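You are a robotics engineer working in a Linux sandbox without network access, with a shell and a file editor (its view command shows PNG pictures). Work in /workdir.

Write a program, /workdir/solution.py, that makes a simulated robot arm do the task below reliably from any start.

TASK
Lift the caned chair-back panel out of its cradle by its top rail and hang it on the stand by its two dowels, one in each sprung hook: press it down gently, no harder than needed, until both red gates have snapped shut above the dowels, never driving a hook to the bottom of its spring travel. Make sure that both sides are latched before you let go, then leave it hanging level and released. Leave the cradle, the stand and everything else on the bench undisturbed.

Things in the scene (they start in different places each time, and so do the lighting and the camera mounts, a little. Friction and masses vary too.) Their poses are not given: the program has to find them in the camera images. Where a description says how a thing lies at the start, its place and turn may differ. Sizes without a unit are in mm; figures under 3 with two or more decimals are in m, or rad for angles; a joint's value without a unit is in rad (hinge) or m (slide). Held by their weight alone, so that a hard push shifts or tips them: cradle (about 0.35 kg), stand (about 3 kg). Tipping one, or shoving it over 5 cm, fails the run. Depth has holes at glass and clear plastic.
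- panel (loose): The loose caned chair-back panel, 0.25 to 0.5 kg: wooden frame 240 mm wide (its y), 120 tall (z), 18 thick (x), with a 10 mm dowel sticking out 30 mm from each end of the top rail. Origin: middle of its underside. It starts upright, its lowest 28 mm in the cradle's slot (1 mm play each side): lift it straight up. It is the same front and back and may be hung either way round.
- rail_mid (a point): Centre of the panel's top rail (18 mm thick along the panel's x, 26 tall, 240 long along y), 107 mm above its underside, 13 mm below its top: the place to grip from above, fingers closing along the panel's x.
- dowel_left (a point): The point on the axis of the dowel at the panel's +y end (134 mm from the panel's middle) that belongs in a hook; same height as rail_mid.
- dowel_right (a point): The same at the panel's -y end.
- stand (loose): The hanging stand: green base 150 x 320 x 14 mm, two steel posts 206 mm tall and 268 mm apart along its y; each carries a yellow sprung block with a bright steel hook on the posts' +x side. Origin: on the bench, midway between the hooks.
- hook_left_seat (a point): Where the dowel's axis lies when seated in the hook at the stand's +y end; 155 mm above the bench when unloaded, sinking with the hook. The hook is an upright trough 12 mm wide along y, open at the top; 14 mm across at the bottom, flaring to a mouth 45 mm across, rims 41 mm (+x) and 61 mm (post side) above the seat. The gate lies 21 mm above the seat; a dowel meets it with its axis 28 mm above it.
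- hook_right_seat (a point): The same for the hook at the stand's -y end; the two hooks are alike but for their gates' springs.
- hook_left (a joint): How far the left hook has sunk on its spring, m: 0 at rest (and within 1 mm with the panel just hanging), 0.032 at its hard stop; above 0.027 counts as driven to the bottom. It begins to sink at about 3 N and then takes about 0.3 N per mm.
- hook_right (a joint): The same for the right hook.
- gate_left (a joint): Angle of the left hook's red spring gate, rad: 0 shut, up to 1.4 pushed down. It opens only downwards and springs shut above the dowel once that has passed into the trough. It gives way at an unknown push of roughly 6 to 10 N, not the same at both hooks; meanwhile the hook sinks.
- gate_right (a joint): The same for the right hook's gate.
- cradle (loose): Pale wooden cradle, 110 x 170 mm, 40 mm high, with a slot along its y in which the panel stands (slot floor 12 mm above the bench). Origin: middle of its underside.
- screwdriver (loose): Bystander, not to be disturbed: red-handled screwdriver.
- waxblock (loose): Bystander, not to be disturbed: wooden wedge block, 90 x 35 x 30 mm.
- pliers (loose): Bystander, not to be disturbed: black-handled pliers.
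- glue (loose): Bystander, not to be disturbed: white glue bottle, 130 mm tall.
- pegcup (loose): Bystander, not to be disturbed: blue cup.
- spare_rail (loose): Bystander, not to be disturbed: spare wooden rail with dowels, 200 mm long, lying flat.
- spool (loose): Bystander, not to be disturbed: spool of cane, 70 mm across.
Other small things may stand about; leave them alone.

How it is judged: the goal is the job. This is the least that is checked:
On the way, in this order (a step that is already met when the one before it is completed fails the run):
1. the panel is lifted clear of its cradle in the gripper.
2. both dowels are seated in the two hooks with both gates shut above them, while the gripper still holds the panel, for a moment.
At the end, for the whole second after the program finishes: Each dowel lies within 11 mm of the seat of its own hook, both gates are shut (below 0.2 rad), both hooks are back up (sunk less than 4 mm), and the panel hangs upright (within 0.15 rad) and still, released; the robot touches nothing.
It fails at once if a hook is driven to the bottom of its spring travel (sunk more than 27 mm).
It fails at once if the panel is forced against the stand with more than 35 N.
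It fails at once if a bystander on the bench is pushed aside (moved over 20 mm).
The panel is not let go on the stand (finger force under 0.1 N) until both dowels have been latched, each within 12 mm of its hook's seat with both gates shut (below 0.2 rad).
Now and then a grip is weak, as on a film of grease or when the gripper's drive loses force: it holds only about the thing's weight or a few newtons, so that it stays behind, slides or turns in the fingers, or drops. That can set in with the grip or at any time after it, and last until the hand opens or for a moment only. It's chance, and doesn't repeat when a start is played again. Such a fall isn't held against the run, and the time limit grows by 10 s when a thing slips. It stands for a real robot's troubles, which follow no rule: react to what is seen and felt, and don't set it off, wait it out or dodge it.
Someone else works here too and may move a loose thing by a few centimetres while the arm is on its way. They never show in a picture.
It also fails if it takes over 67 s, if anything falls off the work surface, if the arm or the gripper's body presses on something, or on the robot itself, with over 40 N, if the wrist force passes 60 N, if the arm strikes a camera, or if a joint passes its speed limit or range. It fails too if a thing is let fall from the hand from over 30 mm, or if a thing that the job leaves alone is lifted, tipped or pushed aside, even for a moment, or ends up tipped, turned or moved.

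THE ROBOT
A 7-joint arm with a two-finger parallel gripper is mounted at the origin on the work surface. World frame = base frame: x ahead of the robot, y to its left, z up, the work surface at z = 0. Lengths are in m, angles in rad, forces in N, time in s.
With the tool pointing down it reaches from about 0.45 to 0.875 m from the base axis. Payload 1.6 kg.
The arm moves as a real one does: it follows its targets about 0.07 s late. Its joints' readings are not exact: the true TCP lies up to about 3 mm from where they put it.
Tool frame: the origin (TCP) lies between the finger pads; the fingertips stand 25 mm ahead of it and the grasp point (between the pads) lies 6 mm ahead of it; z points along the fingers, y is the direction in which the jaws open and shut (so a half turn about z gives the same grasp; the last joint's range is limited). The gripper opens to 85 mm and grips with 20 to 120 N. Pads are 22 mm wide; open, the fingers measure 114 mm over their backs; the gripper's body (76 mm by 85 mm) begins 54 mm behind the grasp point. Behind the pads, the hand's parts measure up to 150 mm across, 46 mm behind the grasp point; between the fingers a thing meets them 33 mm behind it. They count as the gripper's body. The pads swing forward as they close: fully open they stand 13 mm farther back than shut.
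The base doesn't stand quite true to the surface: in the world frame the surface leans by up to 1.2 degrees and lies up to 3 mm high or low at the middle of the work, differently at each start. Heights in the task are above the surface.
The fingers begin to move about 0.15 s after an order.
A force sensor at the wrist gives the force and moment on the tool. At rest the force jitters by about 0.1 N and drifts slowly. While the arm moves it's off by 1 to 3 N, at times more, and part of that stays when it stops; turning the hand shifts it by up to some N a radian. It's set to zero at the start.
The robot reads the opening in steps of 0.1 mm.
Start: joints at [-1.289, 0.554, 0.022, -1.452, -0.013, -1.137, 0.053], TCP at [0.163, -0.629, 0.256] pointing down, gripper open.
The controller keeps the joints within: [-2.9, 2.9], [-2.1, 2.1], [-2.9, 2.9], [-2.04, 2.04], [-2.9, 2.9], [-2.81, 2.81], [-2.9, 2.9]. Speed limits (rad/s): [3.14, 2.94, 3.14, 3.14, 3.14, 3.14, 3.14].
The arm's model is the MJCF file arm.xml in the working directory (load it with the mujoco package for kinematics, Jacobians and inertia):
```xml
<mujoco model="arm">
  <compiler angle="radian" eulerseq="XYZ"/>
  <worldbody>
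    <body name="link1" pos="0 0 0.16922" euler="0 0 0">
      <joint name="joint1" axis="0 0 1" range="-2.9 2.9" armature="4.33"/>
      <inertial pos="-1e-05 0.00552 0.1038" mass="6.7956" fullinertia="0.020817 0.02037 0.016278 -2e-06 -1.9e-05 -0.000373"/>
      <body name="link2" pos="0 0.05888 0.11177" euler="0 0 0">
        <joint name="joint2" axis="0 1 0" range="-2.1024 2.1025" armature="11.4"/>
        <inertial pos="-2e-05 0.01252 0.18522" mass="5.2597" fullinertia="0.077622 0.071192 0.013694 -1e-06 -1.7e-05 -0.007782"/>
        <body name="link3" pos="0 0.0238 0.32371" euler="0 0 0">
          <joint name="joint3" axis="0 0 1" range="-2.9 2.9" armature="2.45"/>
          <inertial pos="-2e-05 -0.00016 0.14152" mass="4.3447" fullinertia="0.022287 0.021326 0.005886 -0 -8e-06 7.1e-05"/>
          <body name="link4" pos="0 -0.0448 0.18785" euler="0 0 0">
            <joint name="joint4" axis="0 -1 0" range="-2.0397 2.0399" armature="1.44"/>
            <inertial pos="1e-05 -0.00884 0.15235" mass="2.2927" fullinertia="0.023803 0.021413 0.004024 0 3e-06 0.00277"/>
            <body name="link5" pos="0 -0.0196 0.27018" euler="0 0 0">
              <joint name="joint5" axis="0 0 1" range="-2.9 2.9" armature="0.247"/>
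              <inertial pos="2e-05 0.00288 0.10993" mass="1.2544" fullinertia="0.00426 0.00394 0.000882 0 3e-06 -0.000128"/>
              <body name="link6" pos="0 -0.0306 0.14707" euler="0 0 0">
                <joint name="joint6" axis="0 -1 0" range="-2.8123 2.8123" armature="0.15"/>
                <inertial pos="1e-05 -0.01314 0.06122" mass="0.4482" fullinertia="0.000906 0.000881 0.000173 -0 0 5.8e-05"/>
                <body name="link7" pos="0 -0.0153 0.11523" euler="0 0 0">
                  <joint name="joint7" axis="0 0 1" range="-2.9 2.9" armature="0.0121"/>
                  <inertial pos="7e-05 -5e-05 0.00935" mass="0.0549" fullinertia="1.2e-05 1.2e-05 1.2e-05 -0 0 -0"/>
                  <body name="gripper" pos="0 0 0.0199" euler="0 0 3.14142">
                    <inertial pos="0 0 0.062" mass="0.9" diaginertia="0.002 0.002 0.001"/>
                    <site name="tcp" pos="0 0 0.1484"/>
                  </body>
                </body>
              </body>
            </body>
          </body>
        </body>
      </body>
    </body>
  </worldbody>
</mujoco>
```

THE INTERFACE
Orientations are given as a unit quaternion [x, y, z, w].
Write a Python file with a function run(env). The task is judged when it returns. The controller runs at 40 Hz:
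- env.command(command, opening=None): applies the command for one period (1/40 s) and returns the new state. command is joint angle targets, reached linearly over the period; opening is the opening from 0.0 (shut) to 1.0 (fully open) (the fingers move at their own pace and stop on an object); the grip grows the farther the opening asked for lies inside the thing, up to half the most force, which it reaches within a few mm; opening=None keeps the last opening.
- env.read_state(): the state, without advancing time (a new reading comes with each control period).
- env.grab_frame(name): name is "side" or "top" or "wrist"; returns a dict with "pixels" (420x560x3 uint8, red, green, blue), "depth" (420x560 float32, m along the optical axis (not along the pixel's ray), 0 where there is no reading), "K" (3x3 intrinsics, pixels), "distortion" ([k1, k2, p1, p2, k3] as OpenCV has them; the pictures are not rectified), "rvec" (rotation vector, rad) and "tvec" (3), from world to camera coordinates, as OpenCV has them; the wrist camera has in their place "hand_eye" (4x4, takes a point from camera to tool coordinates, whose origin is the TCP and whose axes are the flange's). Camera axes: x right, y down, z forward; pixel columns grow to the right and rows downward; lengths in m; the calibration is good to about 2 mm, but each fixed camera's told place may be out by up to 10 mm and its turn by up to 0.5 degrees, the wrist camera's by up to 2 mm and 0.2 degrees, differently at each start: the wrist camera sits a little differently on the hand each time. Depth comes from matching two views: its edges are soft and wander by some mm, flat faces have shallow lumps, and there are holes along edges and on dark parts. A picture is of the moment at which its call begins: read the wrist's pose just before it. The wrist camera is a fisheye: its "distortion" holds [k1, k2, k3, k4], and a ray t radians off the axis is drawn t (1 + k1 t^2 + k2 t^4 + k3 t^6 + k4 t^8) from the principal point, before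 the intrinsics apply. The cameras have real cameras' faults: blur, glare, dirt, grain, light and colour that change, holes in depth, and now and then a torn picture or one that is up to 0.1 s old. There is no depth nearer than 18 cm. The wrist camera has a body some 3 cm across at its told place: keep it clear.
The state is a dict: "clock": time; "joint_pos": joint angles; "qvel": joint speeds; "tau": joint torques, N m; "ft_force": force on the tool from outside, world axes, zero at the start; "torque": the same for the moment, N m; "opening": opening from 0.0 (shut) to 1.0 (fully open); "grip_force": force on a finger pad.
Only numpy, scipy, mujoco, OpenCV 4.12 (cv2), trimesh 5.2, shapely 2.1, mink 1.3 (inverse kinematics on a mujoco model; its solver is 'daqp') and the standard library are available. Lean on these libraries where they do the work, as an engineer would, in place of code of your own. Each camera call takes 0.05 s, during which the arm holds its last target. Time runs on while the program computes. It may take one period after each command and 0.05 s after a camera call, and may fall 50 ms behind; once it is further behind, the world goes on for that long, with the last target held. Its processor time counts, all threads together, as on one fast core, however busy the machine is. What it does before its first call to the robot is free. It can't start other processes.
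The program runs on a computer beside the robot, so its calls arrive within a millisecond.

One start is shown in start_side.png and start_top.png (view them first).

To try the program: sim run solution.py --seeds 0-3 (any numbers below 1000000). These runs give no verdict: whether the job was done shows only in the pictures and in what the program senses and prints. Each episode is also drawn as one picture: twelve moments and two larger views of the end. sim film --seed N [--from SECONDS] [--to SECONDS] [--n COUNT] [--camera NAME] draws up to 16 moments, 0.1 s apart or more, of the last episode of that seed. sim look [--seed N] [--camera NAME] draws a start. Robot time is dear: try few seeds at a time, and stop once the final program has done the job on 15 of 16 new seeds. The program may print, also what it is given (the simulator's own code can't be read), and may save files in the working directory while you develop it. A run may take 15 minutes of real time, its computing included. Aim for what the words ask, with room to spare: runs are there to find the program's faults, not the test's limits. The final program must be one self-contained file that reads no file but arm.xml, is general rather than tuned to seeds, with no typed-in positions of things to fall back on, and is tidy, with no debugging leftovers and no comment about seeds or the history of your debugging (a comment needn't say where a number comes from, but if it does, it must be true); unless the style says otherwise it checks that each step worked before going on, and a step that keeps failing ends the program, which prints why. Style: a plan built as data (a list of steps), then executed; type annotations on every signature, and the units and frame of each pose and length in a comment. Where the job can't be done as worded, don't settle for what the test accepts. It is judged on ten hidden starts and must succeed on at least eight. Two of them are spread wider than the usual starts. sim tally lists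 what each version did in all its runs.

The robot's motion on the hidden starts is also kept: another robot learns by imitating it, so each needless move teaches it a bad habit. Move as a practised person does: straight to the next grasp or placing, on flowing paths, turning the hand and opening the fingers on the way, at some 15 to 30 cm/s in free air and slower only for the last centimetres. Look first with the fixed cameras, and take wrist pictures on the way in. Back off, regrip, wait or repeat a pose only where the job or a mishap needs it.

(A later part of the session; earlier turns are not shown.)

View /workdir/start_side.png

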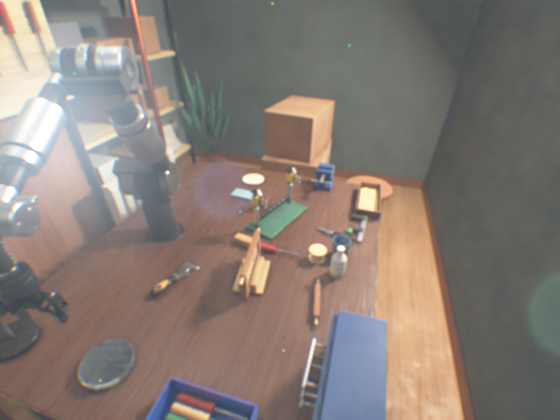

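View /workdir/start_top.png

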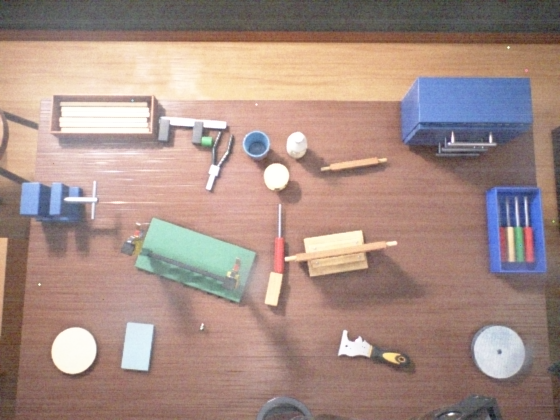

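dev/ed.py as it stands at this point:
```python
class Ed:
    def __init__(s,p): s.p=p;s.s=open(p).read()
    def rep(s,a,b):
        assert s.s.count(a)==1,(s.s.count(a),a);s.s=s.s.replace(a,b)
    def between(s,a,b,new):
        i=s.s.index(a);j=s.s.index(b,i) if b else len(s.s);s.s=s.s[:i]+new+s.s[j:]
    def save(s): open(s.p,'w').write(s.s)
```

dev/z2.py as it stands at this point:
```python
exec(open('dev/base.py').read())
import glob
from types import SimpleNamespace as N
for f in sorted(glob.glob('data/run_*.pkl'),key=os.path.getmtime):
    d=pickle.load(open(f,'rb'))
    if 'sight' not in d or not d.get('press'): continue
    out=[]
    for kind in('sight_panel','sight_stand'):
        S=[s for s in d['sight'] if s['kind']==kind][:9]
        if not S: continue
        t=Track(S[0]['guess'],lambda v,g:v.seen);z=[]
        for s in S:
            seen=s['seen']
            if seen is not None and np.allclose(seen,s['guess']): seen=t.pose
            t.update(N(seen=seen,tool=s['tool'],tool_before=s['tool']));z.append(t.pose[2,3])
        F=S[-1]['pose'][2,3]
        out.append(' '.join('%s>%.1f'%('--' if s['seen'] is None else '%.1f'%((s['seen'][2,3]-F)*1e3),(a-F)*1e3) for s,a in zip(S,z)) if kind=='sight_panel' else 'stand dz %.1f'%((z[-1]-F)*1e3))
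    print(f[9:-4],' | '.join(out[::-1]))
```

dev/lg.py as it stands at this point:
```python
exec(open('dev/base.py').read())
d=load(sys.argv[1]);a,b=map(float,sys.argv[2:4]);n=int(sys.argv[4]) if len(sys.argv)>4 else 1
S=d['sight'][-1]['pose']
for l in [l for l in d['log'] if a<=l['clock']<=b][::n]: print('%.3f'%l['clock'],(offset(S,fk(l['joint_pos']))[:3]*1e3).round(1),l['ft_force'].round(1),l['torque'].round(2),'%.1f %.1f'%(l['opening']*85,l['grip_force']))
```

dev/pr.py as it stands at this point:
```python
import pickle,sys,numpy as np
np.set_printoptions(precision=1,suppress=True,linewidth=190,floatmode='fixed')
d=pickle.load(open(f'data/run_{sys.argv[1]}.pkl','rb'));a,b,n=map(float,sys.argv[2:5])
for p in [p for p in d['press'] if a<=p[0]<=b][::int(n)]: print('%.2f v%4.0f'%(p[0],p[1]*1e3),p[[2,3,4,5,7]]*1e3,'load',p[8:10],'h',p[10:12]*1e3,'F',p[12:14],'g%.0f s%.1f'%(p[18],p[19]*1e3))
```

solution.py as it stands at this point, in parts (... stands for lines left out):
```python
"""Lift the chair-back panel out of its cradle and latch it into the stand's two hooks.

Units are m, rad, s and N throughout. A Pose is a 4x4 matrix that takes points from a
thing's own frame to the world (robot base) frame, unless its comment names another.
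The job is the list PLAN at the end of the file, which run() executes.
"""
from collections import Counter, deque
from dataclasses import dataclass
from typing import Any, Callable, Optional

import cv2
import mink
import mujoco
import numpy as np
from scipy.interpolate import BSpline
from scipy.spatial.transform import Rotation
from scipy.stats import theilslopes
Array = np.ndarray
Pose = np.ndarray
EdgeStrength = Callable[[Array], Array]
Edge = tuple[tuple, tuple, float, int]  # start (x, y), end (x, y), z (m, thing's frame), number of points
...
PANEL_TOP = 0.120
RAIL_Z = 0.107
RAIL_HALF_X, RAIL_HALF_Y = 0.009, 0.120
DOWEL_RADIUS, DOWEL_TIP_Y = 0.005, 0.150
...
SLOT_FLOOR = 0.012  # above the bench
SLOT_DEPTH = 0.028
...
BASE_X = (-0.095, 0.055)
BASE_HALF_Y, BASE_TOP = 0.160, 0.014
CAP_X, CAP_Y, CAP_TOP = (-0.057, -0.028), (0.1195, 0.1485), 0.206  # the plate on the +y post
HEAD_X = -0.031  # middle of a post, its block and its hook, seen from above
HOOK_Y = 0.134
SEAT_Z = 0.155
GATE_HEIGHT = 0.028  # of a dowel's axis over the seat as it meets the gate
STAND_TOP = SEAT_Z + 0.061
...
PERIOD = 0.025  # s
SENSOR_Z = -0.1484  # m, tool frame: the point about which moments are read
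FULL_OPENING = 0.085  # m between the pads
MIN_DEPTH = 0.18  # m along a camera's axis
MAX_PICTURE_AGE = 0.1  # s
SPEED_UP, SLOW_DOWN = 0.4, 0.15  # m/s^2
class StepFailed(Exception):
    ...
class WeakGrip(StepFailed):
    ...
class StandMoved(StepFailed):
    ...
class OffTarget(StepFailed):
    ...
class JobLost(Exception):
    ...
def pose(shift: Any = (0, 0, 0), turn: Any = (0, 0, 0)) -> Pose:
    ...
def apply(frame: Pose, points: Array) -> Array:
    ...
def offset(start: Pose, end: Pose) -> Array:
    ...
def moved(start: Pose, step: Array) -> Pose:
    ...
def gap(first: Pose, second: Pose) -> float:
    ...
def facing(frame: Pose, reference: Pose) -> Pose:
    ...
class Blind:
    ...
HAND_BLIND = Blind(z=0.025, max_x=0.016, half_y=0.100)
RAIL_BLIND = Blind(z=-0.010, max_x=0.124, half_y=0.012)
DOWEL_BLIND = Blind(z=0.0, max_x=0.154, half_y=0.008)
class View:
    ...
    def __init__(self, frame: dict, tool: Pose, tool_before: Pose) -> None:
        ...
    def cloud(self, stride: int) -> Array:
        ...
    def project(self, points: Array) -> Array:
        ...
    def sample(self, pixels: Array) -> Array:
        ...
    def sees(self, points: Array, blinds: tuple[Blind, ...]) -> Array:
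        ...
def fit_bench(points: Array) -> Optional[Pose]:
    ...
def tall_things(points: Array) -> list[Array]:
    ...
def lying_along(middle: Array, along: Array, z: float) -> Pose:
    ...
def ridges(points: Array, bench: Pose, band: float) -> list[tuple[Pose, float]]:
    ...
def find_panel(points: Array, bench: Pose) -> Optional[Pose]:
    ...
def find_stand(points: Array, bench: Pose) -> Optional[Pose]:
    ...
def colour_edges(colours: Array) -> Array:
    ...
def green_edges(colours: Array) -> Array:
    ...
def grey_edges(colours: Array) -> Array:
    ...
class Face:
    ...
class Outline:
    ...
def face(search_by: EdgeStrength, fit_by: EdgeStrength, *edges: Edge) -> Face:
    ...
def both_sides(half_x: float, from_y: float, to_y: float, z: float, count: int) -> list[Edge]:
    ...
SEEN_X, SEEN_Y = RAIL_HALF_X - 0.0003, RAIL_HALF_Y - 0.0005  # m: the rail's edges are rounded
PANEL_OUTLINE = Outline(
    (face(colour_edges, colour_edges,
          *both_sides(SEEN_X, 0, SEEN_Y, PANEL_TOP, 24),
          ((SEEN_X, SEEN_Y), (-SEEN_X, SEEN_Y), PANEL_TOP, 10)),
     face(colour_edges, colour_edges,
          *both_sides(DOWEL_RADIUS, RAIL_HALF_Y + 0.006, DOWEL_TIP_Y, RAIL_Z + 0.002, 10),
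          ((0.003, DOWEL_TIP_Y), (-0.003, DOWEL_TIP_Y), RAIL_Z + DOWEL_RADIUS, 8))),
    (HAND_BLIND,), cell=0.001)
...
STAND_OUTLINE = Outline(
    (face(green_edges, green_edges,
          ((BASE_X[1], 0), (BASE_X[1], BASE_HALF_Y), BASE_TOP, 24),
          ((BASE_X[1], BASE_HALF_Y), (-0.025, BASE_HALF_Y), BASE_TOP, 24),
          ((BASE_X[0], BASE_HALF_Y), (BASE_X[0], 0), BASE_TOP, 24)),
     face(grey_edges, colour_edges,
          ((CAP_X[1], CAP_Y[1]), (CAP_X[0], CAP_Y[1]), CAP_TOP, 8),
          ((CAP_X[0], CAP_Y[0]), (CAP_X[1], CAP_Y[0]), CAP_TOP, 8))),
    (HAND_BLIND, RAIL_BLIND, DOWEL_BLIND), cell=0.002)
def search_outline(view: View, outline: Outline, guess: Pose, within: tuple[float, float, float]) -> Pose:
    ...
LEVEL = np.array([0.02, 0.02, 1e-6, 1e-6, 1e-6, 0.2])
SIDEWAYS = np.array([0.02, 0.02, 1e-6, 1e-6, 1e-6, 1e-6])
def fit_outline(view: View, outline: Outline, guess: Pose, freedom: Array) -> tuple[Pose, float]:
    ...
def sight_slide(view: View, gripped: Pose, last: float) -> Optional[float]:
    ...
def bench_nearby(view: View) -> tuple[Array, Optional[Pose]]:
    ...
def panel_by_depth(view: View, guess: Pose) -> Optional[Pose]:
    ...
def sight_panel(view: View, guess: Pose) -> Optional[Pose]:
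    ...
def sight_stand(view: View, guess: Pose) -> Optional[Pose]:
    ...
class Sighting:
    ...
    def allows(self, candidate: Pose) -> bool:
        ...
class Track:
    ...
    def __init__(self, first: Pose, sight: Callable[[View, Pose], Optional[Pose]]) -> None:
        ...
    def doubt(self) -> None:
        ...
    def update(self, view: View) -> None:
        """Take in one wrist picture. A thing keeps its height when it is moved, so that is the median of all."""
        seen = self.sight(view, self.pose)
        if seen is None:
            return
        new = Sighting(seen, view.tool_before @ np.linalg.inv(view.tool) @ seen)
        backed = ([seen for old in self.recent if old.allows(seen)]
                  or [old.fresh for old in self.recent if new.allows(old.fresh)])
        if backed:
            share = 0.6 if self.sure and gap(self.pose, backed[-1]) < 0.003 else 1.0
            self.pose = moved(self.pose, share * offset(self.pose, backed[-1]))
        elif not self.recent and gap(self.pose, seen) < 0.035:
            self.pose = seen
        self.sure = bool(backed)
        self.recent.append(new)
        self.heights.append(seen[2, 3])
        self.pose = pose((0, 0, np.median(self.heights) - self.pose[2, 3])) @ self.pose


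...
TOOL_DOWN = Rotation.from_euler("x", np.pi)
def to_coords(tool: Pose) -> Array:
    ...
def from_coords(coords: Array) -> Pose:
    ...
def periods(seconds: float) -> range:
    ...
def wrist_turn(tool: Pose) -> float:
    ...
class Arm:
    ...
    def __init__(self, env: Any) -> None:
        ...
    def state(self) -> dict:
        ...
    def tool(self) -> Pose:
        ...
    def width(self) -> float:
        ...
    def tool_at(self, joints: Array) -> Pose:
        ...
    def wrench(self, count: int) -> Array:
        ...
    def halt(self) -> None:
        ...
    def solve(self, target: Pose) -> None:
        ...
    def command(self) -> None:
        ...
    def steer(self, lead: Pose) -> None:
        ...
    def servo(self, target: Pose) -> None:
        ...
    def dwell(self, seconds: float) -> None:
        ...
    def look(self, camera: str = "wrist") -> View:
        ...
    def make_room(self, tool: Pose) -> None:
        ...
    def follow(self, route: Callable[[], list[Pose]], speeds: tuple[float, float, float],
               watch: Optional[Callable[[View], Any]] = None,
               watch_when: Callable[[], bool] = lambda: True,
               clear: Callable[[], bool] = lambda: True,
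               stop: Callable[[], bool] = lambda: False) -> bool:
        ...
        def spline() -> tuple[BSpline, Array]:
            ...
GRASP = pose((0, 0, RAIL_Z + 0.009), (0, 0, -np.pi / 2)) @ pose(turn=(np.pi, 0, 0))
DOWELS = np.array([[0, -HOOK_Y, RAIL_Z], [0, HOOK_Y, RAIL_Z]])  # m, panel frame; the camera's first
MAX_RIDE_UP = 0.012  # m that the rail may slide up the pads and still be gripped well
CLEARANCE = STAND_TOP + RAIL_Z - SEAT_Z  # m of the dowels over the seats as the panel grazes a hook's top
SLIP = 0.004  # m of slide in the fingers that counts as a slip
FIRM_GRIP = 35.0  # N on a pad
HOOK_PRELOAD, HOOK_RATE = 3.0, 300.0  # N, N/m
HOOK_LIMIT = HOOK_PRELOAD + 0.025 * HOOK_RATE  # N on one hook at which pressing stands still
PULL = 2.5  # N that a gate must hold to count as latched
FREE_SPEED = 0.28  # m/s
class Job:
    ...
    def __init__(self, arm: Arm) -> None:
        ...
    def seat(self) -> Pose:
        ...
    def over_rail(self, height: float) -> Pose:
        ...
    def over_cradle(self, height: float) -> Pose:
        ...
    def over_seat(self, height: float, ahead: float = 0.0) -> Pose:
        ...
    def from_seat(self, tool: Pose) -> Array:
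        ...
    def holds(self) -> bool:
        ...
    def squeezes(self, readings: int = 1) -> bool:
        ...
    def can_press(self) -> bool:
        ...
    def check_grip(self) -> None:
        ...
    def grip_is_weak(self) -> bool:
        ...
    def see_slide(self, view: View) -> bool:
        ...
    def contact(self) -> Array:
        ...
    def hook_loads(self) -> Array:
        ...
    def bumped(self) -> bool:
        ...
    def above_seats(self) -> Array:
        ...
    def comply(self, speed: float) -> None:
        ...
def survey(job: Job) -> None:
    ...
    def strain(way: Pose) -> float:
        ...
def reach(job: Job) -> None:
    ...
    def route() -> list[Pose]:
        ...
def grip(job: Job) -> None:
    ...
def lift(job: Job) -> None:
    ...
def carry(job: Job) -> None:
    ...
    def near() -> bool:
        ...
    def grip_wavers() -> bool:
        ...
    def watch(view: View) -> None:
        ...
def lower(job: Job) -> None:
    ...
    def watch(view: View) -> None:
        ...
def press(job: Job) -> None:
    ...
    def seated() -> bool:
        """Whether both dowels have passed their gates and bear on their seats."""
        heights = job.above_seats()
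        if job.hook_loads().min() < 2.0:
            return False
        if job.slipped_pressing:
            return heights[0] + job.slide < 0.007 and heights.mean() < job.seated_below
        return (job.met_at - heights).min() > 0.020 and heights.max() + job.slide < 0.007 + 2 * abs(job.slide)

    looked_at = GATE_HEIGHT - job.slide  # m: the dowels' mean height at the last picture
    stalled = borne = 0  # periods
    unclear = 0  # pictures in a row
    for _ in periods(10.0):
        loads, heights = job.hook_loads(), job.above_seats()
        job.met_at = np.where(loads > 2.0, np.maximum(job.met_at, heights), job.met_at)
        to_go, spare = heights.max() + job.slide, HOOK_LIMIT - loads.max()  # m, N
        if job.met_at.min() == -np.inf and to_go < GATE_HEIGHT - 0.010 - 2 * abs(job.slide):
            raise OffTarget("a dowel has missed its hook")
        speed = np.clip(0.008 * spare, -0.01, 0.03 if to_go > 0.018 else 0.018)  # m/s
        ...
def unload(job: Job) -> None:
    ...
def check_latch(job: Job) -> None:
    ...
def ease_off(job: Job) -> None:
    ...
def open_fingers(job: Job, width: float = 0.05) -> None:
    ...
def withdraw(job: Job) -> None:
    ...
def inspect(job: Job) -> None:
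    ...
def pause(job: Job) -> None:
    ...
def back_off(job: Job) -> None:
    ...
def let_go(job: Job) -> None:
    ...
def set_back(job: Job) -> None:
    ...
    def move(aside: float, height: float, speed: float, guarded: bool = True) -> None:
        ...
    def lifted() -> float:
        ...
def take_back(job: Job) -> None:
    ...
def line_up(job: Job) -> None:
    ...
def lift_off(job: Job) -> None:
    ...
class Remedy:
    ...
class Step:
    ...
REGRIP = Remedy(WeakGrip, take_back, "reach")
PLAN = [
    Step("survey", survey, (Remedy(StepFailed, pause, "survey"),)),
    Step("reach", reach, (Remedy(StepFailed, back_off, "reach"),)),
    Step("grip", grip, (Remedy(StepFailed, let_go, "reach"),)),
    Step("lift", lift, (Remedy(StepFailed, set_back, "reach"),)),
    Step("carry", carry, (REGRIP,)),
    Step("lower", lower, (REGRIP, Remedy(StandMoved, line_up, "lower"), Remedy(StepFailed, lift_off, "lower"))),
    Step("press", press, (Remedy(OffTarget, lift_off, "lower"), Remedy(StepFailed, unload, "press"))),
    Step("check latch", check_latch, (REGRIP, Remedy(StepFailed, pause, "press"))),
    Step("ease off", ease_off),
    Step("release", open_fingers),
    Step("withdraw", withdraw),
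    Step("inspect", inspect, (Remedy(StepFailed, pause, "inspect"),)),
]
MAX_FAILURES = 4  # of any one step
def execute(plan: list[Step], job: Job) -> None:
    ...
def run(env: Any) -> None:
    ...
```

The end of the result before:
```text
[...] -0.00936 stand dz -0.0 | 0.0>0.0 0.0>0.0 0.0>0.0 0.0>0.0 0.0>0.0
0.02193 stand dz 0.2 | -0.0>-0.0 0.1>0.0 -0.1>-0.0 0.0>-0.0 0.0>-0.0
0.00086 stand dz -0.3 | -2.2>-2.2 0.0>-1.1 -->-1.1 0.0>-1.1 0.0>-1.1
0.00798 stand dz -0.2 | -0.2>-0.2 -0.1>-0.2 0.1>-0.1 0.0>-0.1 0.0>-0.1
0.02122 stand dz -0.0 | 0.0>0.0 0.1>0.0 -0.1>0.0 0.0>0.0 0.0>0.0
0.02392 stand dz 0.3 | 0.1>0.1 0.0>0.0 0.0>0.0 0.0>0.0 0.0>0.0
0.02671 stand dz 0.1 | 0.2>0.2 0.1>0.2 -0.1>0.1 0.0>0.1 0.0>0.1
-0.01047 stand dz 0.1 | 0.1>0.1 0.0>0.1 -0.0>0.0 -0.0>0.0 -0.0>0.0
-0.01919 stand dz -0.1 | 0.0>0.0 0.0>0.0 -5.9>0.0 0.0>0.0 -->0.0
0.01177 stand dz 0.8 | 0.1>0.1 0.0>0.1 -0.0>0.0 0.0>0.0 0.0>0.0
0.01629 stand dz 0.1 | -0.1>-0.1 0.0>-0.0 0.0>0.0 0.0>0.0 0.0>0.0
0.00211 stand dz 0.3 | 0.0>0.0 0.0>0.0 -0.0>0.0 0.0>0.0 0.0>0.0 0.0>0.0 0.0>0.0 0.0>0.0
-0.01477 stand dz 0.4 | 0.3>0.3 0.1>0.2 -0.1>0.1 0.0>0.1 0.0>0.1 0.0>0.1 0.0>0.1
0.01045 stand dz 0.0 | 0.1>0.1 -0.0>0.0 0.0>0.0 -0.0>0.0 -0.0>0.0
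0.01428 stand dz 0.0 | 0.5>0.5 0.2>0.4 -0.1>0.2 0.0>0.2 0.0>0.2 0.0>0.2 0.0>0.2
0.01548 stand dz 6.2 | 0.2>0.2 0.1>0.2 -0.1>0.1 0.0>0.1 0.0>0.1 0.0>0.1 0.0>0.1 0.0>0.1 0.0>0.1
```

```bash
cd /workdir && cat > dev/e4.py <<'EOF'
import sys; sys.path.insert(0,'dev')
from ed import Ed
e=Ed('solution.py')
e.rep("from dataclasses import dataclass\n","from dataclasses import dataclass\nfrom statistics import median_high\n")
e.rep("Take in one wrist picture. A thing keeps its height when it is moved, so that is the median of all.","Take in one wrist picture.")
e.rep('''        self.heights.append(seen[2, 3])
        self.pose = pose((0, 0, np.median(self.heights)''','''        # A moved thing keeps its height, but an old picture from a descending hand shows it too low.
        self.heights.append(seen[2, 3])
        self.pose = pose((0, 0, median_high(self.heights)''')
e.save()
EOF
python dev/e4.py; python -m py_compile solution.py; python dev/z2.py | sed -n '7p;20p'; md5sum solution.py; sim run solution.py --seeds 200-207 | grep -v -e printed
```

```text
0.00086 stand dz -0.3 | -2.2>-2.2 0.0>0.0 -->0.0 0.0>0.0 0.0>0.0
0.01548 stand dz 6.2 | 0.2>0.2 0.1>0.2 -0.1>0.1 0.0>0.1 0.0>0.1 0.0>0.1 0.0>0.1 0.0>0.1 0.0>0.1
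615c0b4de56eec48a6468d8863fa23e5  solution.py
seed 200: ran (13.22 s, 0.05 s of it while the program computed)
  peaks (forces smoothed over 0.04 s; joint_speed as a share of its limit): {'wrist_N': 10.16, 'joint_speed': 0.25}
    Done: the panel hangs latched on the stand.
seed 201: ran (12.7 s, 0.05 s of it while the program computed)
  peaks (forces smoothed over 0.04 s; joint_speed as a share of its limit): {'wrist_N': 8.7, 'joint_speed': 0.23}
    Done: the panel hangs latched on the stand.
seed 202: ran (13.15 s, 0.05 s of it while the program computed)
  peaks (forces smoothed over 0.04 s; joint_speed as a share of its limit): {'wrist_N': 10.01, 'joint_speed': 0.23}
    Done: the panel hangs latched on the stand.
seed 203: ran (13.07 s, 0.05 s of it while the program computed)
  peaks (forces smoothed over 0.04 s; joint_speed as a share of its limit): {'wrist_N': 10.52, 'joint_speed': 0.23}
    Done: the panel hangs latched on the stand.
seed 204: ran (13.15 s)
  peaks (forces smoothed over 0.04 s; joint_speed as a share of its limit): {'wrist_N': 9.12, 'joint_speed': 0.25}
    Done: the panel hangs latched on the stand.
seed 205: ran (14.15 s)
  peaks (forces smoothed over 0.04 s; joint_speed as a share of its limit): {'wrist_N': 10.33, 'joint_speed': 0.26}; upsets: ['stand was moved 21 mm at 8.0 s']
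    'lower' failed at 8.2 s: the stand is not where it was
    Done: the panel hangs latched on the stand.
seed 206: ran (26.4 s, 0.05 s of it while the program computed)
  peaks (forces smoothed over 0.04 s; joint_speed as a share of its limit): {'wrist_N': 11.11, 'joint_speed': 0.22}; upsets: ['stand was moved 22 mm at 8.5 s']
    'check latch' failed at 13.6 s: a gate does not hold its dowel
    'check latch' failed at 17.4 s: a gate does not hold its dowel
    'check latch' failed at 21.3 s: a gate does not hold its dowel
    'check latch' failed at 25.1 s: a gate does not hold its dowel
    Stopped: 'check latch' cannot be made to work: a gate does not hold its dowel
seed 207: ran (14.42 s, 0.05 s of it while the program computed)
  peaks (forces smoothed over 0.04 s; joint_speed as a share of its limit): {'wrist_N': 9.22, 'joint_speed': 0.22}; upsets: ['stand was moved 16 mm at 7.4 s']
    'lower' failed at 7.5 s: the panel touched the stand too high up
    Done: the panel hangs latched on the stand.
seed 200 drawn, picture: /workdir/pics/film_75_200.png
seed 201 drawn, picture: /workdir/pics/film_75_201.png
seed 202 drawn, picture: /workdir/pics/film_75_202.png
seed 203 drawn, picture: /workdir/pics/film_75_203.png
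seed 204 drawn, picture: /workdir/pics/film_75_204.png
seed 205 drawn, picture: /workdir/pics/film_75_205.png
seed 206 drawn, picture: /workdir/pics/film_75_206.png
seed 207 drawn, picture: /workdir/pics/film_75_207.png
8 run
```

```bash
cd /workdir && sim film --seed 206 --from 8.0 --to 14.0 --n 16 --camera wrist
```

View /workdir/pics/film_75_206.png

```text
picture: /workdir/pics/part_2_206.png
```

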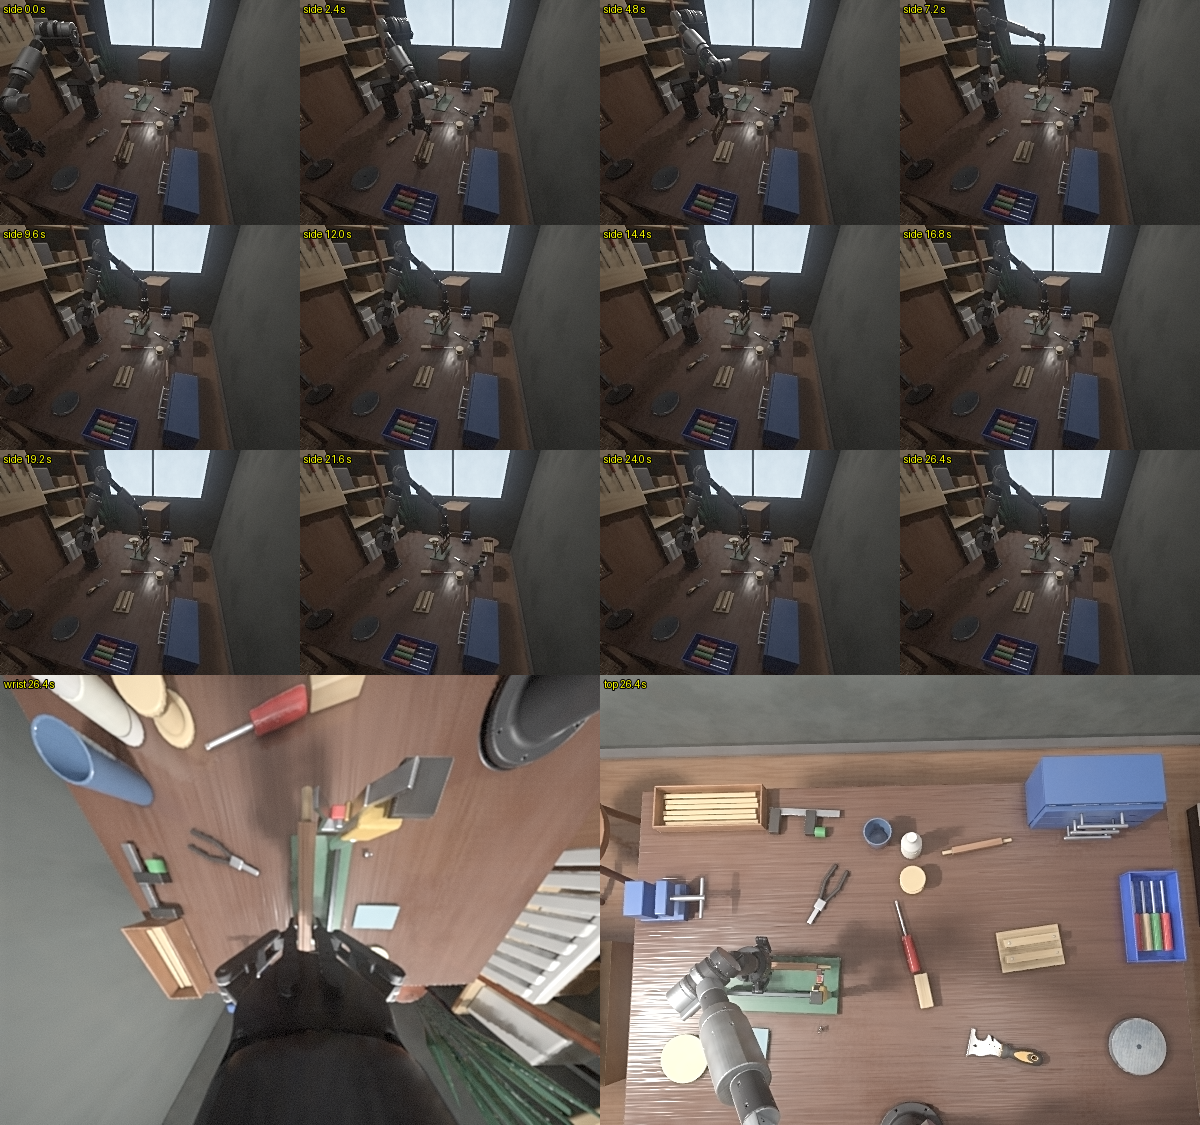

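```bash
cd /workdir && cat > dev/short.py <<'EOF'
MAX_FAILURES=1
EOF
cat solution.py dev/wrap.py dev/short.py > dev/try.py; sim run dev/try.py --seeds 206 | grep -v -e drawn -e printed | tee /tmp/o.txt; TAG=$(grep -o 'tag [-0-9.]*' /tmp/o.txt | cut -d' ' -f2); python dev/show.py $TAG; python dev/lg.py $TAG 8.2 9.6 2;  python dev/pr.py $TAG 8 14 3; cat dev/show.py
```

```text
seed 206: ran (15.65 s)
  peaks (forces smoothed over 0.04 s; joint_speed as a share of its limit): {'wrist_N': 14.06, 'joint_speed': 0.22}; upsets: ['stand was moved 22 mm at 8.5 s']
    'check latch' failed at 14.2 s: a gate does not hold its dowel
    Stopped: 'check latch' cannot be made to work: a gate does not hold its dowel
    tag 0.02939 grip 2.8 lift 3.5 carry 4.3 lower 7.2 press 8.5 check 11.3
    peak [9.9 7.7] end h [ 6.2 30.6] xyz/yaw [-5.5 -0.4 18.4 53.2] inhand [-3.2  1.1] blind 4 slip True -10
1 run
0.02939
1 1.50 sight_panel [-73. -55. 285.] [-1.9 -2.6 -0.2 -1.8  0.1  7.7] False
2 1.77 sight_panel [-22. -17. 266.] [  0.    0.2   0.   -0.   -0.2 -13.8] True
3 2.05 sight_panel [ -2.  -1. 222.] [ 0.  -0.   0.3  0.   0.   0. ] True
4 2.33 sight_panel [ -1.  -0. 177.] [0. 0. 0. 0. 0. 0.] True
5 2.60 sight_panel [  0.   0. 143.] [0. 0. 0. 0. 0. 0.] True
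9 6.83 sight_stand [  5. -93. 365.] [-2.5 13.5 -1.5  0.9 -0.9 -0.6] False
10 7.10 sight_stand [  0. -34. 362.] [-0.1 -2.8 -0.1  0.9 -0.3 -0.3] True
11 7.38 sight_stand [ -2.   3. 352.] [ 0.1 -0.6 -0.   0.3 -0.3  1.2] True
12 7.65 sight_stand [ -1.   1. 319.] [ 0.1 -0.9  0.1  0.6 -0.5  2.2] True
13 7.92 sight_stand [ -1.   1. 275.] [ 0.3  0.2  0.4  1.2 -0.  -2.6] True
14 8.20 sight_stand [ -1.   2. 237.] [ 0.1  0.   0.5  1.1 -0.7 -2. ] True
15 8.47 sight_stand [ -1.   3. 211.] [-0.   0.  -2.7  0.   0.  -0. ] True
8.200 [ -1.    2.  237.2] [ 0.2 -0.3 -3.4] [-0.01  0.04 -0.01] 17.1 58.6
8.300 [ -1.1   2.1 226.1] [-0.7 -0.6 -2.8] [-0.06  0.07 -0.01] 17.1 58.6
8.350 [ -0.8   2.5 221.6] [ 0.3  0.  -2.9] [ 0.03 -0.03 -0.  ] 17.1 58.6
8.400 [ -0.6   2.6 217.1] [-0.1  0.  -3.3] [ 0.01 -0.02  0.  ] 17.1 58.6
8.450 [ -0.8   2.5 212.9] [ 0.4  0.1 -3.6] [ 0.01 -0.    0.01] 17.1 58.6
8.550 [ -0.4   2.7 206.5] [-0.8 -0.3  5.7] [-0.04  0.16  0.35] 17.1 60.1
8.600 [ -0.3   2.8 205.1] [-0.9 -1.1  6.4] [-0.16  0.18  0.37] 17.1 60.1
8.650 [ -0.2   2.9 204.2] [-0.6 -1.3  7. ] [-0.18  0.15  0.39] 17.1 60.1
8.700 [  0.2   3.1 203.3] [ 0.6 -1.4  7.5] [-0.18 -0.07  0.46] 17.1 60.3
8.750 [  0.5   3.3 202.2] [ 1.3 -1.3  8.3] [-0.2  -0.16  0.48] 17.1 60.4
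8.800 [  0.8   3.5 200.9] [ 1.4 -1.6  9.3] [-0.19 -0.24  0.45] 17.1 60.4
8.850 [  1.    3.7 199.6] [ 1.7 -1.5  9.7] [-0.22 -0.31  0.44] 17.1 60.4
8.900 [  1.2   3.9 198.3] [ 1.7 -1.4 10.2] [-0.13 -0.38  0.5 ] 17.1 60.6
8.950 [  1.8   4.3 196.9] [ 4.  -1.   9.1] [ 0.02 -0.74  0.75] 17.1 60.9
9.000 [  1.6   4.4 195.2] [-1.8  0.4  2.6] [0.83 0.2  0.09] 17.1 59.3
9.050 [  1.2   3.9 193.1] [-0.3 -0.3  3.3] [ 0.77 -0.01 -0.02] 17.1 59.5
9.100 [  1.    3.6 191.2] [-0.3 -0.   2.9] [0.81 0.   0.05] 17.1 59.5
9.150 [  0.7   3.4 189.2] [-0.9 -0.   3.6] [0.92 0.19 0.21] 17.1 59.7
9.200 [  0.2   3.2 187.4] [-3.2  0.3  3.6] [0.89 0.48 0.44] 17.1 59.8
9.250 [ -0.4   2.8 185.6] [-4.9  0.1  3.6] [0.85 0.85 0.72] 17.1 60.0
9.300 [ -1.1   2.5 183.8] [-5.7 -0.4  3.4] [0.85 0.97 0.8 ] 17.1 60.2
9.350 [ -1.5   2.3 182.2] [-5.1 -0.1  3.3] [0.82 0.87 0.74] 17.1 60.0
9.400 [ -1.9   2.  180.6] [-4.5 -0.2  3.1] [0.79 0.78 0.69] 17.1 59.9
9.450 [ -2.4   1.8 179.2] [-4.9 -0.3  2.9] [0.75 0.83 0.67] 17.1 59.9
9.600 [ -3.6   1.6 176.9] [-4.9 -0.3  2.4] [0.68 0.83 0.69] 17.1 59.9
8.55 v -30 [ 0.7 -0.5 42.5  0.8 -0.8] load [2.2 2.2] h [42.4 42.6] F [-0.3 -0.2] g60 s0.0
8.62 v -30 [ 0.8 -0.4 40.7  0.9 -0.6] load [5.0 4.9] h [47.1 47.2] F [-0.7 -1.1] g60 s0.0
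8.70 v -30 [ 1.3 -0.1 39.3  2.1  1.7] load [5.4 5.4] h [46.9 47.4] F [ 0.5 -1.2] g60 s0.0
8.78 v -30 [ 1.8  0.2 37.6  3.0  4.7] load [6.0 5.9] h [47.3 47.6] F [ 1.5 -1.2] g60 s0.0
8.85 v -30 [ 2.1  0.5 35.6  3.6  7.8] load [6.7 6.3] h [47.3 47.2] F [ 1.9 -1.1] g60 s0.0
8.93 v -29 [ 2.6  0.9 33.6  4.2 11.5] load [6.2 7.0] h [43.8 47.3] F [ 2.6 -1.4] g61 s0.0
9.00 v -30 [ 2.8  1.2 31.2  4.7 14.4] load [1.1 5.8] h [30.6 41.2] F [ 1.0 -0.0] g59 s0.0
9.07 v -30 [ 2.3  0.6 28.1  3.0 16.7] load [0.2 6.3] h [27.7 39.4] F [-0.3  0.0] g60 s0.0
9.15 v -30 [ 1.8  0.2 25.2  2.0 17.9] load [0.3 6.4] h [25.0 36.8] F [-0.3 -0.0] g60 s0.0
9.22 v -30 [ 1.0 -0.2 22.6  0.6 19.6] load [0.4 6.6] h [22.5 34.5] F [-3.4  0.2] g60 s0.0
9.30 v -30 [ 0.0 -0.7 19.8 -0.7 21.9] load [0.2 6.7] h [19.9 32.1] F [-5.6 -0.3] g60 s0.0
9.38 v -30 [-0.5 -1.1 17.4 -0.5 24.6] load [0.3 6.5] h [17.4 28.9] F [-4.9 -0.2] g60 s0.0
9.45 v -30 [-1.2 -1.4 15.2 -0.3 28.3] load [0.3 6.2] h [15.2 25.7] F [-4.7 -0.4] g60 s0.0
9.68 v -30 [-2.7 -1.5 12.7 -0.8 34.5] load [0.3 5.4] h [12.8 20.7] F [-4.9 -0.5] g60 s0.0
9.75 v -30 [-3.1 -0.6 11.5  5.0 39.8] load [0.3 5.1] h [10.9 19.2] F [-3.9 -1.0] g60 s0.0
9.82 v -18 [-4.4  0.1  9.2 15.8 43.5] load [0.2 4.3] h [ 7.0 15.7] F [-3.2  0.1] g59 s0.0
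10.00 v -18 [-4.6  0.1  7.8 30.6 46.6] load [0.3 4.5] h [ 3.7 16.8] F [-1.3  0.6] g59 s-10.0
10.07 v -18 [-4.5  0.3  7.5 36.4 48.0] load [0.8 4.1] h [ 2.7 16.2] F [-0.9 -0.2] g59 s-10.0
10.15 v -18 [-4.5  0.3  6.4 44.3 48.1] load [0.6 4.5] h [ 0.5 17.4] F [-1.1  0.7] g59 s-10.0
10.22 v -18 [-4.5  0.3  5.0 51.7 48.6] load [0.5 4.5] h [-1.9 17.0] F [-0.7  0.8] g59 s-10.0
10.30 v -18 [-4.6  0.1  3.6 59.6 48.8] load [0.5 4.5] h [-4.4 16.6] F [-0.4  0.8] g59 s-10.0
10.38 v -18 [-4.6 -0.0  2.2 67.4 49.0] load [0.8 4.5] h [-6.9 16.2] F [-0.5  0.9] g59 s-10.0
10.50 v -18 [-4.7 -0.4  0.7 75.1 49.2] load [0.8 4.4] h [-9.4 15.5] F [ 0.1 -0.3] g59 s-10.0
10.57 v -18 [-4.7 -0.3 -0.4 82.5 49.3] load [0.6 4.4] h [-11.4  15.3] F [-0.3 -0.2] g59 s-10.0
10.65 v -18 [-4.7 -0.2 -1.6 90.5 49.2] load [0.4 4.5] h [-13.7  15.5] F [-0.4  0.2] g59 s-10.0
10.72 v -18 [-4.7 -0.1 -2.8 98.5 49.4] load [0.6 4.7] h [-16.0  15.9] F [-0.6  0.4] g59 s-10.0
10.80 v -18 [ -4.7  -0.1  -4.1 106.8  49.5] load [0.5 4.6] h [-18.3  15.6] F [-0.4  0.2] g59 s-10.0
10.93 v -18 [ -4.7  -0.4  -5.4 115.3  49.9] load [0.9 4.6] h [-20.8  15.1] F [-0.1 -0.7] g59 s-10.0
11.00 v -18 [ -4.7  -0.3  -6.6 122.7  49.9] load [1.0 4.6] h [-23.0  15.0] F [-0.5 -0.3] g59 s-10.0
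11.07 v -18 [ -4.7  -0.2  -8.1 129.9  49.9] load [1.0 4.6] h [-25.5  14.4] F [-1.0  0.5] g59 s-10.0
11.15 v -18 [ -4.7  -0.3  -9.7 136.5  50.4] load [1.2 4.8] h [-27.9  14.6] F [-0.7 -0.0] g59 s-10.0
11.28 v -18 [ -4.8  -0.5 -11.7 146.2  50.5] load [3.8 5.8] h [-28.7  17.2] F [-1.3  0.2] g61 s-10.0
11.40 v  20 [ -4.7  -0.3 -11.9 149.6  51.6] load [9.1 7.6] h [-11.6  23.4] F [-2.4 -0.4] g61 s-10.0
11.47 v  20 [ -4.8  -0.3 -11.8 149.7  51.4] load [8.3 6.1] h [-14.2  18.7] F [-2.1 -0.5] g61 s-10.0
11.55 v  20 [ -4.9  -0.9 -11.2 147.4  49.7] load [3.6 4.6] h [-28.9  13.7] F [-0.5  0.4] g60 s-10.0
11.62 v  20 [ -5.6  -1.6 -10.4 145.4  49.1] load [0.9 3.7] h [-29.8  11.5] F [-0.0 -0.0] g59 s-10.0
11.70 v  20 [ -5.6  -1.6  -8.8 146.5  52.0] load [0.9 3.1] h [-28.4  11.1] F [ 1.2 -0.9] g59 s-10.0
11.78 v  20 [ -5.9  -1.5  -6.9 148.0  52.2] load [0.9 3.0] h [-26.7  12.8] F [ 1.3 -1.2] g59 s-10.0
11.85 v  20 [ -5.9  -1.3  -5.0 148.6  52.8] load [1.0 2.5] h [-24.8  14.9] F [ 0.6 -0.7] g59 s-10.0
12.03 v  15 [ -5.7  -1.0  -2.5 149.5  52.7] load [1.1 2.0] h [-22.5  17.4] F [-0.1 -0.8] g59 s-10.0
12.10 v  15 [ -5.8  -1.0  -2.1 149.3  52.0] load [0.8 1.1] h [-22.0  17.9] F [ 0.0 -0.6] g59 s-10.0
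12.18 v  14 [ -5.9  -0.9  -1.1 149.4  51.6] load [ 1.1 -0.7] h [-21.0  18.9] F [0.2 0.2] g59 s-10.0
12.25 v  13 [ -5.6  -1.1   0.2 148.4  51.1] load [ 1.1 -1.0] h [-19.6  20.0] F [-0.0  0.6] g59 s-10.0
12.32 v  13 [ -5.2  -1.2   1.4 145.8  51.1] load [ 1.0 -0.7] h [-18.0  20.9] F [0.0 0.2] g59 s-10.0
12.40 v  14 [ -5.2  -1.1   2.5 143.1  51.5] load [ 0.9 -0.7] h [-16.6  21.6] F [0.2 0.2] g59 s-10.0
12.47 v  13 [ -5.2  -0.9   3.6 140.5  51.8] load [ 1.1 -0.9] h [-15.2  22.3] F [0.1 0.4] g59 s-10.0
12.55 v   8 [ -5.3  -0.8   4.6 137.6  52.1] load [ 1.0 -0.7] h [-13.7  23.0] F [0.0 0.2] g59 s-10.0
12.62 v   8 [ -5.3  -0.7   5.4 135.0  52.5] load [ 0.9 -0.8] h [-12.6  23.4] F [0.0 0.4] g59 s-10.0
12.70 v   8 [ -5.3  -0.6   6.0 132.6  52.6] load [ 1.0 -0.7] h [-11.7  23.7] F [0.0 0.4] g59 s-10.0
12.78 v   8 [ -5.4  -0.6   6.5 130.1  52.6] load [ 1.0 -0.6] h [-10.8  23.9] F [0.2 0.1] g59 s-10.0
12.85 v   8 [ -5.5  -0.5   7.1 127.8  53.0] load [ 1.0 -0.8] h [-10.0  24.2] F [0.1 0.5] g59 s-10.0
12.93 v   8 [ -5.5  -0.4   7.7 125.4  53.1] load [ 1.0 -0.9] h [-9.0 24.5] F [-0.0  0.6] g59 s-10.0
13.00 v   8 [ -5.5  -0.4   8.4 122.8  53.2] load [ 1.0 -0.7] h [-8.1 24.8] F [0.0 0.5] g59 s-10.0
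13.07 v   8 [ -5.5  -0.3   9.0 120.1  53.2] load [ 1.0 -0.9] h [-7.1 25.0] F [0.1 0.5] g59 s-10.0
13.15 v   8 [ -5.5  -0.3   9.6 117.7  53.2] load [ 0.8 -0.7] h [-6.2 25.3] F [0.3 0.3] g59 s-10.0
13.22 v   8 [ -5.5  -0.3  10.2 115.5  53.3] load [ 0.8 -0.7] h [-5.3 25.6] F [0.3 0.3] g59 s-10.0
13.30 v   8 [ -5.5  -0.3  10.8 113.7  53.2] load [ 0.8 -0.7] h [-4.4 26.0] F [0.1 0.2] g59 s-10.0
13.38 v   8 [ -5.5  -0.3  11.4 112.0  53.2] load [ 0.9 -0.6] h [-3.6 26.3] F [0.0 0.4] g59 s-10.0
13.45 v   8 [ -5.5  -0.4  12.0 110.1  53.1] load [ 0.9 -0.8] h [-2.7 26.7] F [0.2 0.6] g59 s-10.0
13.53 v   8 [ -5.5  -0.4  12.6 108.0  53.1] load [ 0.8 -0.6] h [-1.8 27.1] F [0.3 0.4] g59 s-10.0
13.60 v   8 [ -5.5  -0.3  13.2 106.0  53.2] load [ 0.9 -0.7] h [-1.0 27.4] F [0.1 0.6] g59 s-10.0
13.68 v   8 [ -5.5  -0.4  13.8 103.7  53.2] load [ 0.8 -0.7] h [-0.1 27.6] F [0.0 0.5] g59 s-10.0
13.75 v   8 [ -5.5  -0.3  14.4 101.6  53.2] load [ 0.6 -0.8] h [ 0.8 28.0] F [0.2 0.4] g59 s-10.0
13.82 v   8 [-5.5 -0.3 15.0 99.6 53.3] load [ 0.7 -0.7] h [ 1.7 28.3] F [0.2 0.4] g59 s-10.0
13.90 v   8 [-5.5 -0.3 15.6 97.9 53.2] load [ 0.7 -0.6] h [ 2.5 28.7] F [0.0 0.3] g59 s-10.0
13.97 v   8 [-5.5 -0.3 16.2 96.2 53.3] load [ 0.7 -0.6] h [ 3.3 29.0] F [0.2 0.2] g59 s-10.0
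exec(open('dev/base.py').read())
if __name__=='__main__':
  a=[]
  for t in sys.argv[1:]:
    d=load(t);print(t)
    for s in d['sight']:
        last=[x for x in d['sight'] if x['kind']==s['kind']][-1]['pose']
        print(s['i'],'%.2f'%d['frames'][s['i']]['state']['clock'],s['kind'],(offset(last,s['tool'])[:3]*1e3).round(),None if s['seen'] is None else (offset(last,s['seen'])*1e3).round(1),s['sure'])
    W=[i for i,v in enumerate(d['views']) if v.fisheye]
    for k in np.linspace(0,len(W)-1,16).astype(int):
        i=W[k];im=d['views'][i].pixels[50:270,180:390,::-1].copy();cv2.putText(im,'%d %.1f'%(i,d['frames'][i]['state']['clock']),(2,13),0,.5,(255,0,0),2);a.append(im)
  cv2.imwrite('pics/a.png',grid(a,8))
```

```bash
cd /workdir && cat > dev/e5.py <<'EOF'
import sys; sys.path.insert(0,'dev')
from ed import Ed
e=Ed('solution.py')
e.rep('''        if job.met_at.min() == -np.inf and to_go < GATE_HEIGHT - 0.010 - 2 * abs(job.slide):
            raise OffTarget("a dowel has missed its hook")
''','''        leeway = 0.010 + 2 * abs(job.slide)  # m about the gates' height within which the dowels must first bear
        if job.met_at.max() + job.slide > GATE_HEIGHT + leeway and heights.min() + job.slide > GATE_HEIGHT:
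            raise OffTarget("a dowel has come down on its hook's rim")
        if job.met_at.min() == -np.inf and to_go < GATE_HEIGHT - leeway:
            raise OffTarget("a dowel has missed its hook")
''')
e.save()
EOF
grep -c "hook's rim" solution.py; python dev/e5.py; awk 'length>120' solution.py
cat solution.py dev/wrap.py > dev/try.py; sim run dev/try.py --seeds 206 | grep -v -e drawn -e printed | tee /tmp/o.txt; TAG=$(grep -o 'tag [-0-9.]*' /tmp/o.txt | cut -d' ' -f2); python dev/show.py $TAG | grep stand; python dev/lg.py $TAG 8.3 11.5 4
```

```text
0
seed 206: ran (17.67 s, 0.07 s of it while the program computed)
  peaks (forces smoothed over 0.04 s; joint_speed as a share of its limit): {'wrist_N': 12.48, 'joint_speed': 0.22}; upsets: ['stand was moved 22 mm at 8.5 s']
    'press' failed at 8.6 s: a dowel has come down on its hook's rim
    Done: the panel hangs latched on the stand.
    tag 0.02939 grip 2.8 lift 3.5 carry 4.3 lower 7.2 press 8.5 lower 9.7 press 10.2 check 12.3 ease  13.8 relea 14.7 withd 15.0 inspe 16.1
    peak [7.2 7. ] end h [-1.5  0.2] xyz/yaw [ 1.6  0.3 -0.6 -3.4] inhand [-3.2  1.1] blind 7 slip True 0
1 run
9 6.83 sight_stand [  26. -100.  364.] [18.4  6.  -2.  -0.1 -0.6 -1.2] False
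10 7.10 sight_stand [ 21. -41. 362.] [ 20.8 -10.3  -0.6  -0.1  -0.1  -0.8] True
11 7.38 sight_stand [ 19.  -5. 351.] [21.  -8.1 -0.5 -0.7 -0.1  0.6] True
12 7.65 sight_stand [ 20.  -6. 319.] [21.  -8.4 -0.4 -0.4 -0.2  1.6] True
13 7.92 sight_stand [ 20.  -6. 274.] [21.2 -7.2 -0.1  0.2  0.2 -3.2] True
14 8.20 sight_stand [ 20.  -5. 237.] [21.  -7.4  0.   0.1 -0.4 -2.5] True
15 8.47 sight_stand [ 20.  -5. 211.] [20.9 -7.4 -3.2 -1.   0.2 -0.6] True
16 8.75 sight_stand [ 21.  -4. 205.] [ 0.4  0.   0.2  0.3  0.  -2.6] False
17 8.97 sight_stand [ 20.  -5. 215.] [ 0.3  0.8  0.2  0.2 -0.  -3.8] True
18 9.72 sight_stand [  5.   4. 237.] [-0.1 -0.3  0.  -0.1 -0.1 -0.5] True
19 10.00 sight_stand [ -1.   5. 231.] [-0.1 -0.1  0.  -0.   0.1  1.2] True
8.300 [ 19.9  -5.1 225.6] [-0.7 -0.6 -2.8] [-0.06  0.07 -0.01] 17.1 58.6
8.400 [ 20.3  -4.6 216.6] [-0.1  0.  -3.3] [ 0.01 -0.02  0.  ] 17.1 58.6
8.550 [ 20.6  -4.5 206. ] [-0.8 -0.3  5.7] [-0.04  0.16  0.35] 17.1 60.1
8.650 [ 20.7  -4.5 204.5] [-0.9 -0.9  5.8] [-0.14  0.18  0.35] 17.1 60.1
8.750 [ 20.6  -4.5 204.7] [0.3 0.1 4.7] [0.01 0.01 0.36] 17.1 60.0
8.900 [ 20.3  -5.  210.2] [-0.   1.1 -0.7] [ 0.28 -0.08  0.17] 17.1 59.1
9.050 [ 20.2  -5.  220.1] [ 0.4  1.1 -2.2] [ 0.23 -0.05 -0.  ] 17.1 58.5
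9.150 [ 20.2  -5.  225.4] [ 0.5  1.3 -3.4] [ 0.28 -0.01  0.02] 17.1 58.5
9.250 [ 20.2  -4.5 229.4] [ 0.3 -0.1 -3.2] [-0.02  0.03  0.01] 17.1 58.5
9.350 [ 20.2  -1.2 233. ] [ 0.4  0.1 -3.3] [0.01 0.02 0.  ] 17.1 58.5
9.450 [ 20.2   2.7 236.1] [ 0.5  0.5 -2.8] [ 0.07 -0.03  0.02] 17.1 58.5
9.550 [ 18.1   4.2 236.9] [ 1.1  0.9 -3.2] [ 0.08 -0.09 -0.  ] 17.1 58.5
9.650 [ 11.4   3.8 236.7] [ 0.3  0.1 -3.3] [ 0.01 -0.02 -0.  ] 17.1 58.5
9.800 [  0.7   3.9 237.5] [-0.6  0.2 -3.4] [-0.    0.14  0.  ] 17.1 58.6
9.900 [ -0.8   4.6 236.5] [-0.   0.2 -2.9] [0.02 0.02 0.  ] 17.1 58.6
10.000 [ -1.    4.6 230.6] [ 0.7  0.  -2.3] [0.01 0.01 0.02] 17.1 58.6
10.150 [ -1.9   4.  215.4] [ 0.1  0.2 -2.7] [ 0.02 -0.01  0.01] 17.1 58.6
10.250 [ -1.9   3.8 207.1] [-0.   0.3 -3.5] [0.01 0.01 0.  ] 17.1 58.6
10.350 [ -1.9   3.6 202.5] [-0.1  0.3 -3.4] [-0.01  0.01  0.  ] 17.1 58.6
10.450 [ -1.3   3.7 200.5] [ 0.2  0.2 -2.8] [ 0.01 -0.01  0.01] 17.1 58.6
10.550 [ -1.1   3.6 198. ] [ 0.2  0.3 -3.3] [ 0.02  0.   -0.  ] 17.1 58.6
10.650 [ -1.1   3.5 194.9] [ 0.2 -0.2 -3.5] [ 0.01  0.01 -0.  ] 17.1 58.6
10.750 [ -1.    3.4 191.7] [ 0.2 -0.  -3.2] [-0.    0.01 -0.  ] 17.1 58.6
10.850 [ -1.    3.4 189.2] [-2.2 -0.9  5.3] [-0.18  0.4  -0.01] 17.1 59.6
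10.950 [ -1.    3.4 186.4] [-2.  -0.7  7.2] [-0.18  0.39  0.03] 17.1 59.9
11.050 [ -1.    3.4 183.6] [-2.1 -0.7  7.9] [-0.16  0.35  0.05] 17.1 60.1
11.150 [ -0.9   3.4 180.8] [-1.6 -0.8  9.2] [-0.19  0.26  0.06] 17.1 60.2
11.250 [ -0.8   3.4 178. ] [-1.1 -1.  10.4] [-0.22  0.15  0.02] 17.1 60.4
11.350 [ -0.4   3.7 175.3] [ 0.9 -1.4 11. ] [-0.27 -0.12  0.  ] 17.1 60.6
11.450 [  0.2   4.1 172.8] [ 2.6 -1.4 11.2] [-0.28 -0.48 -0.02] 17.1 60.6
```

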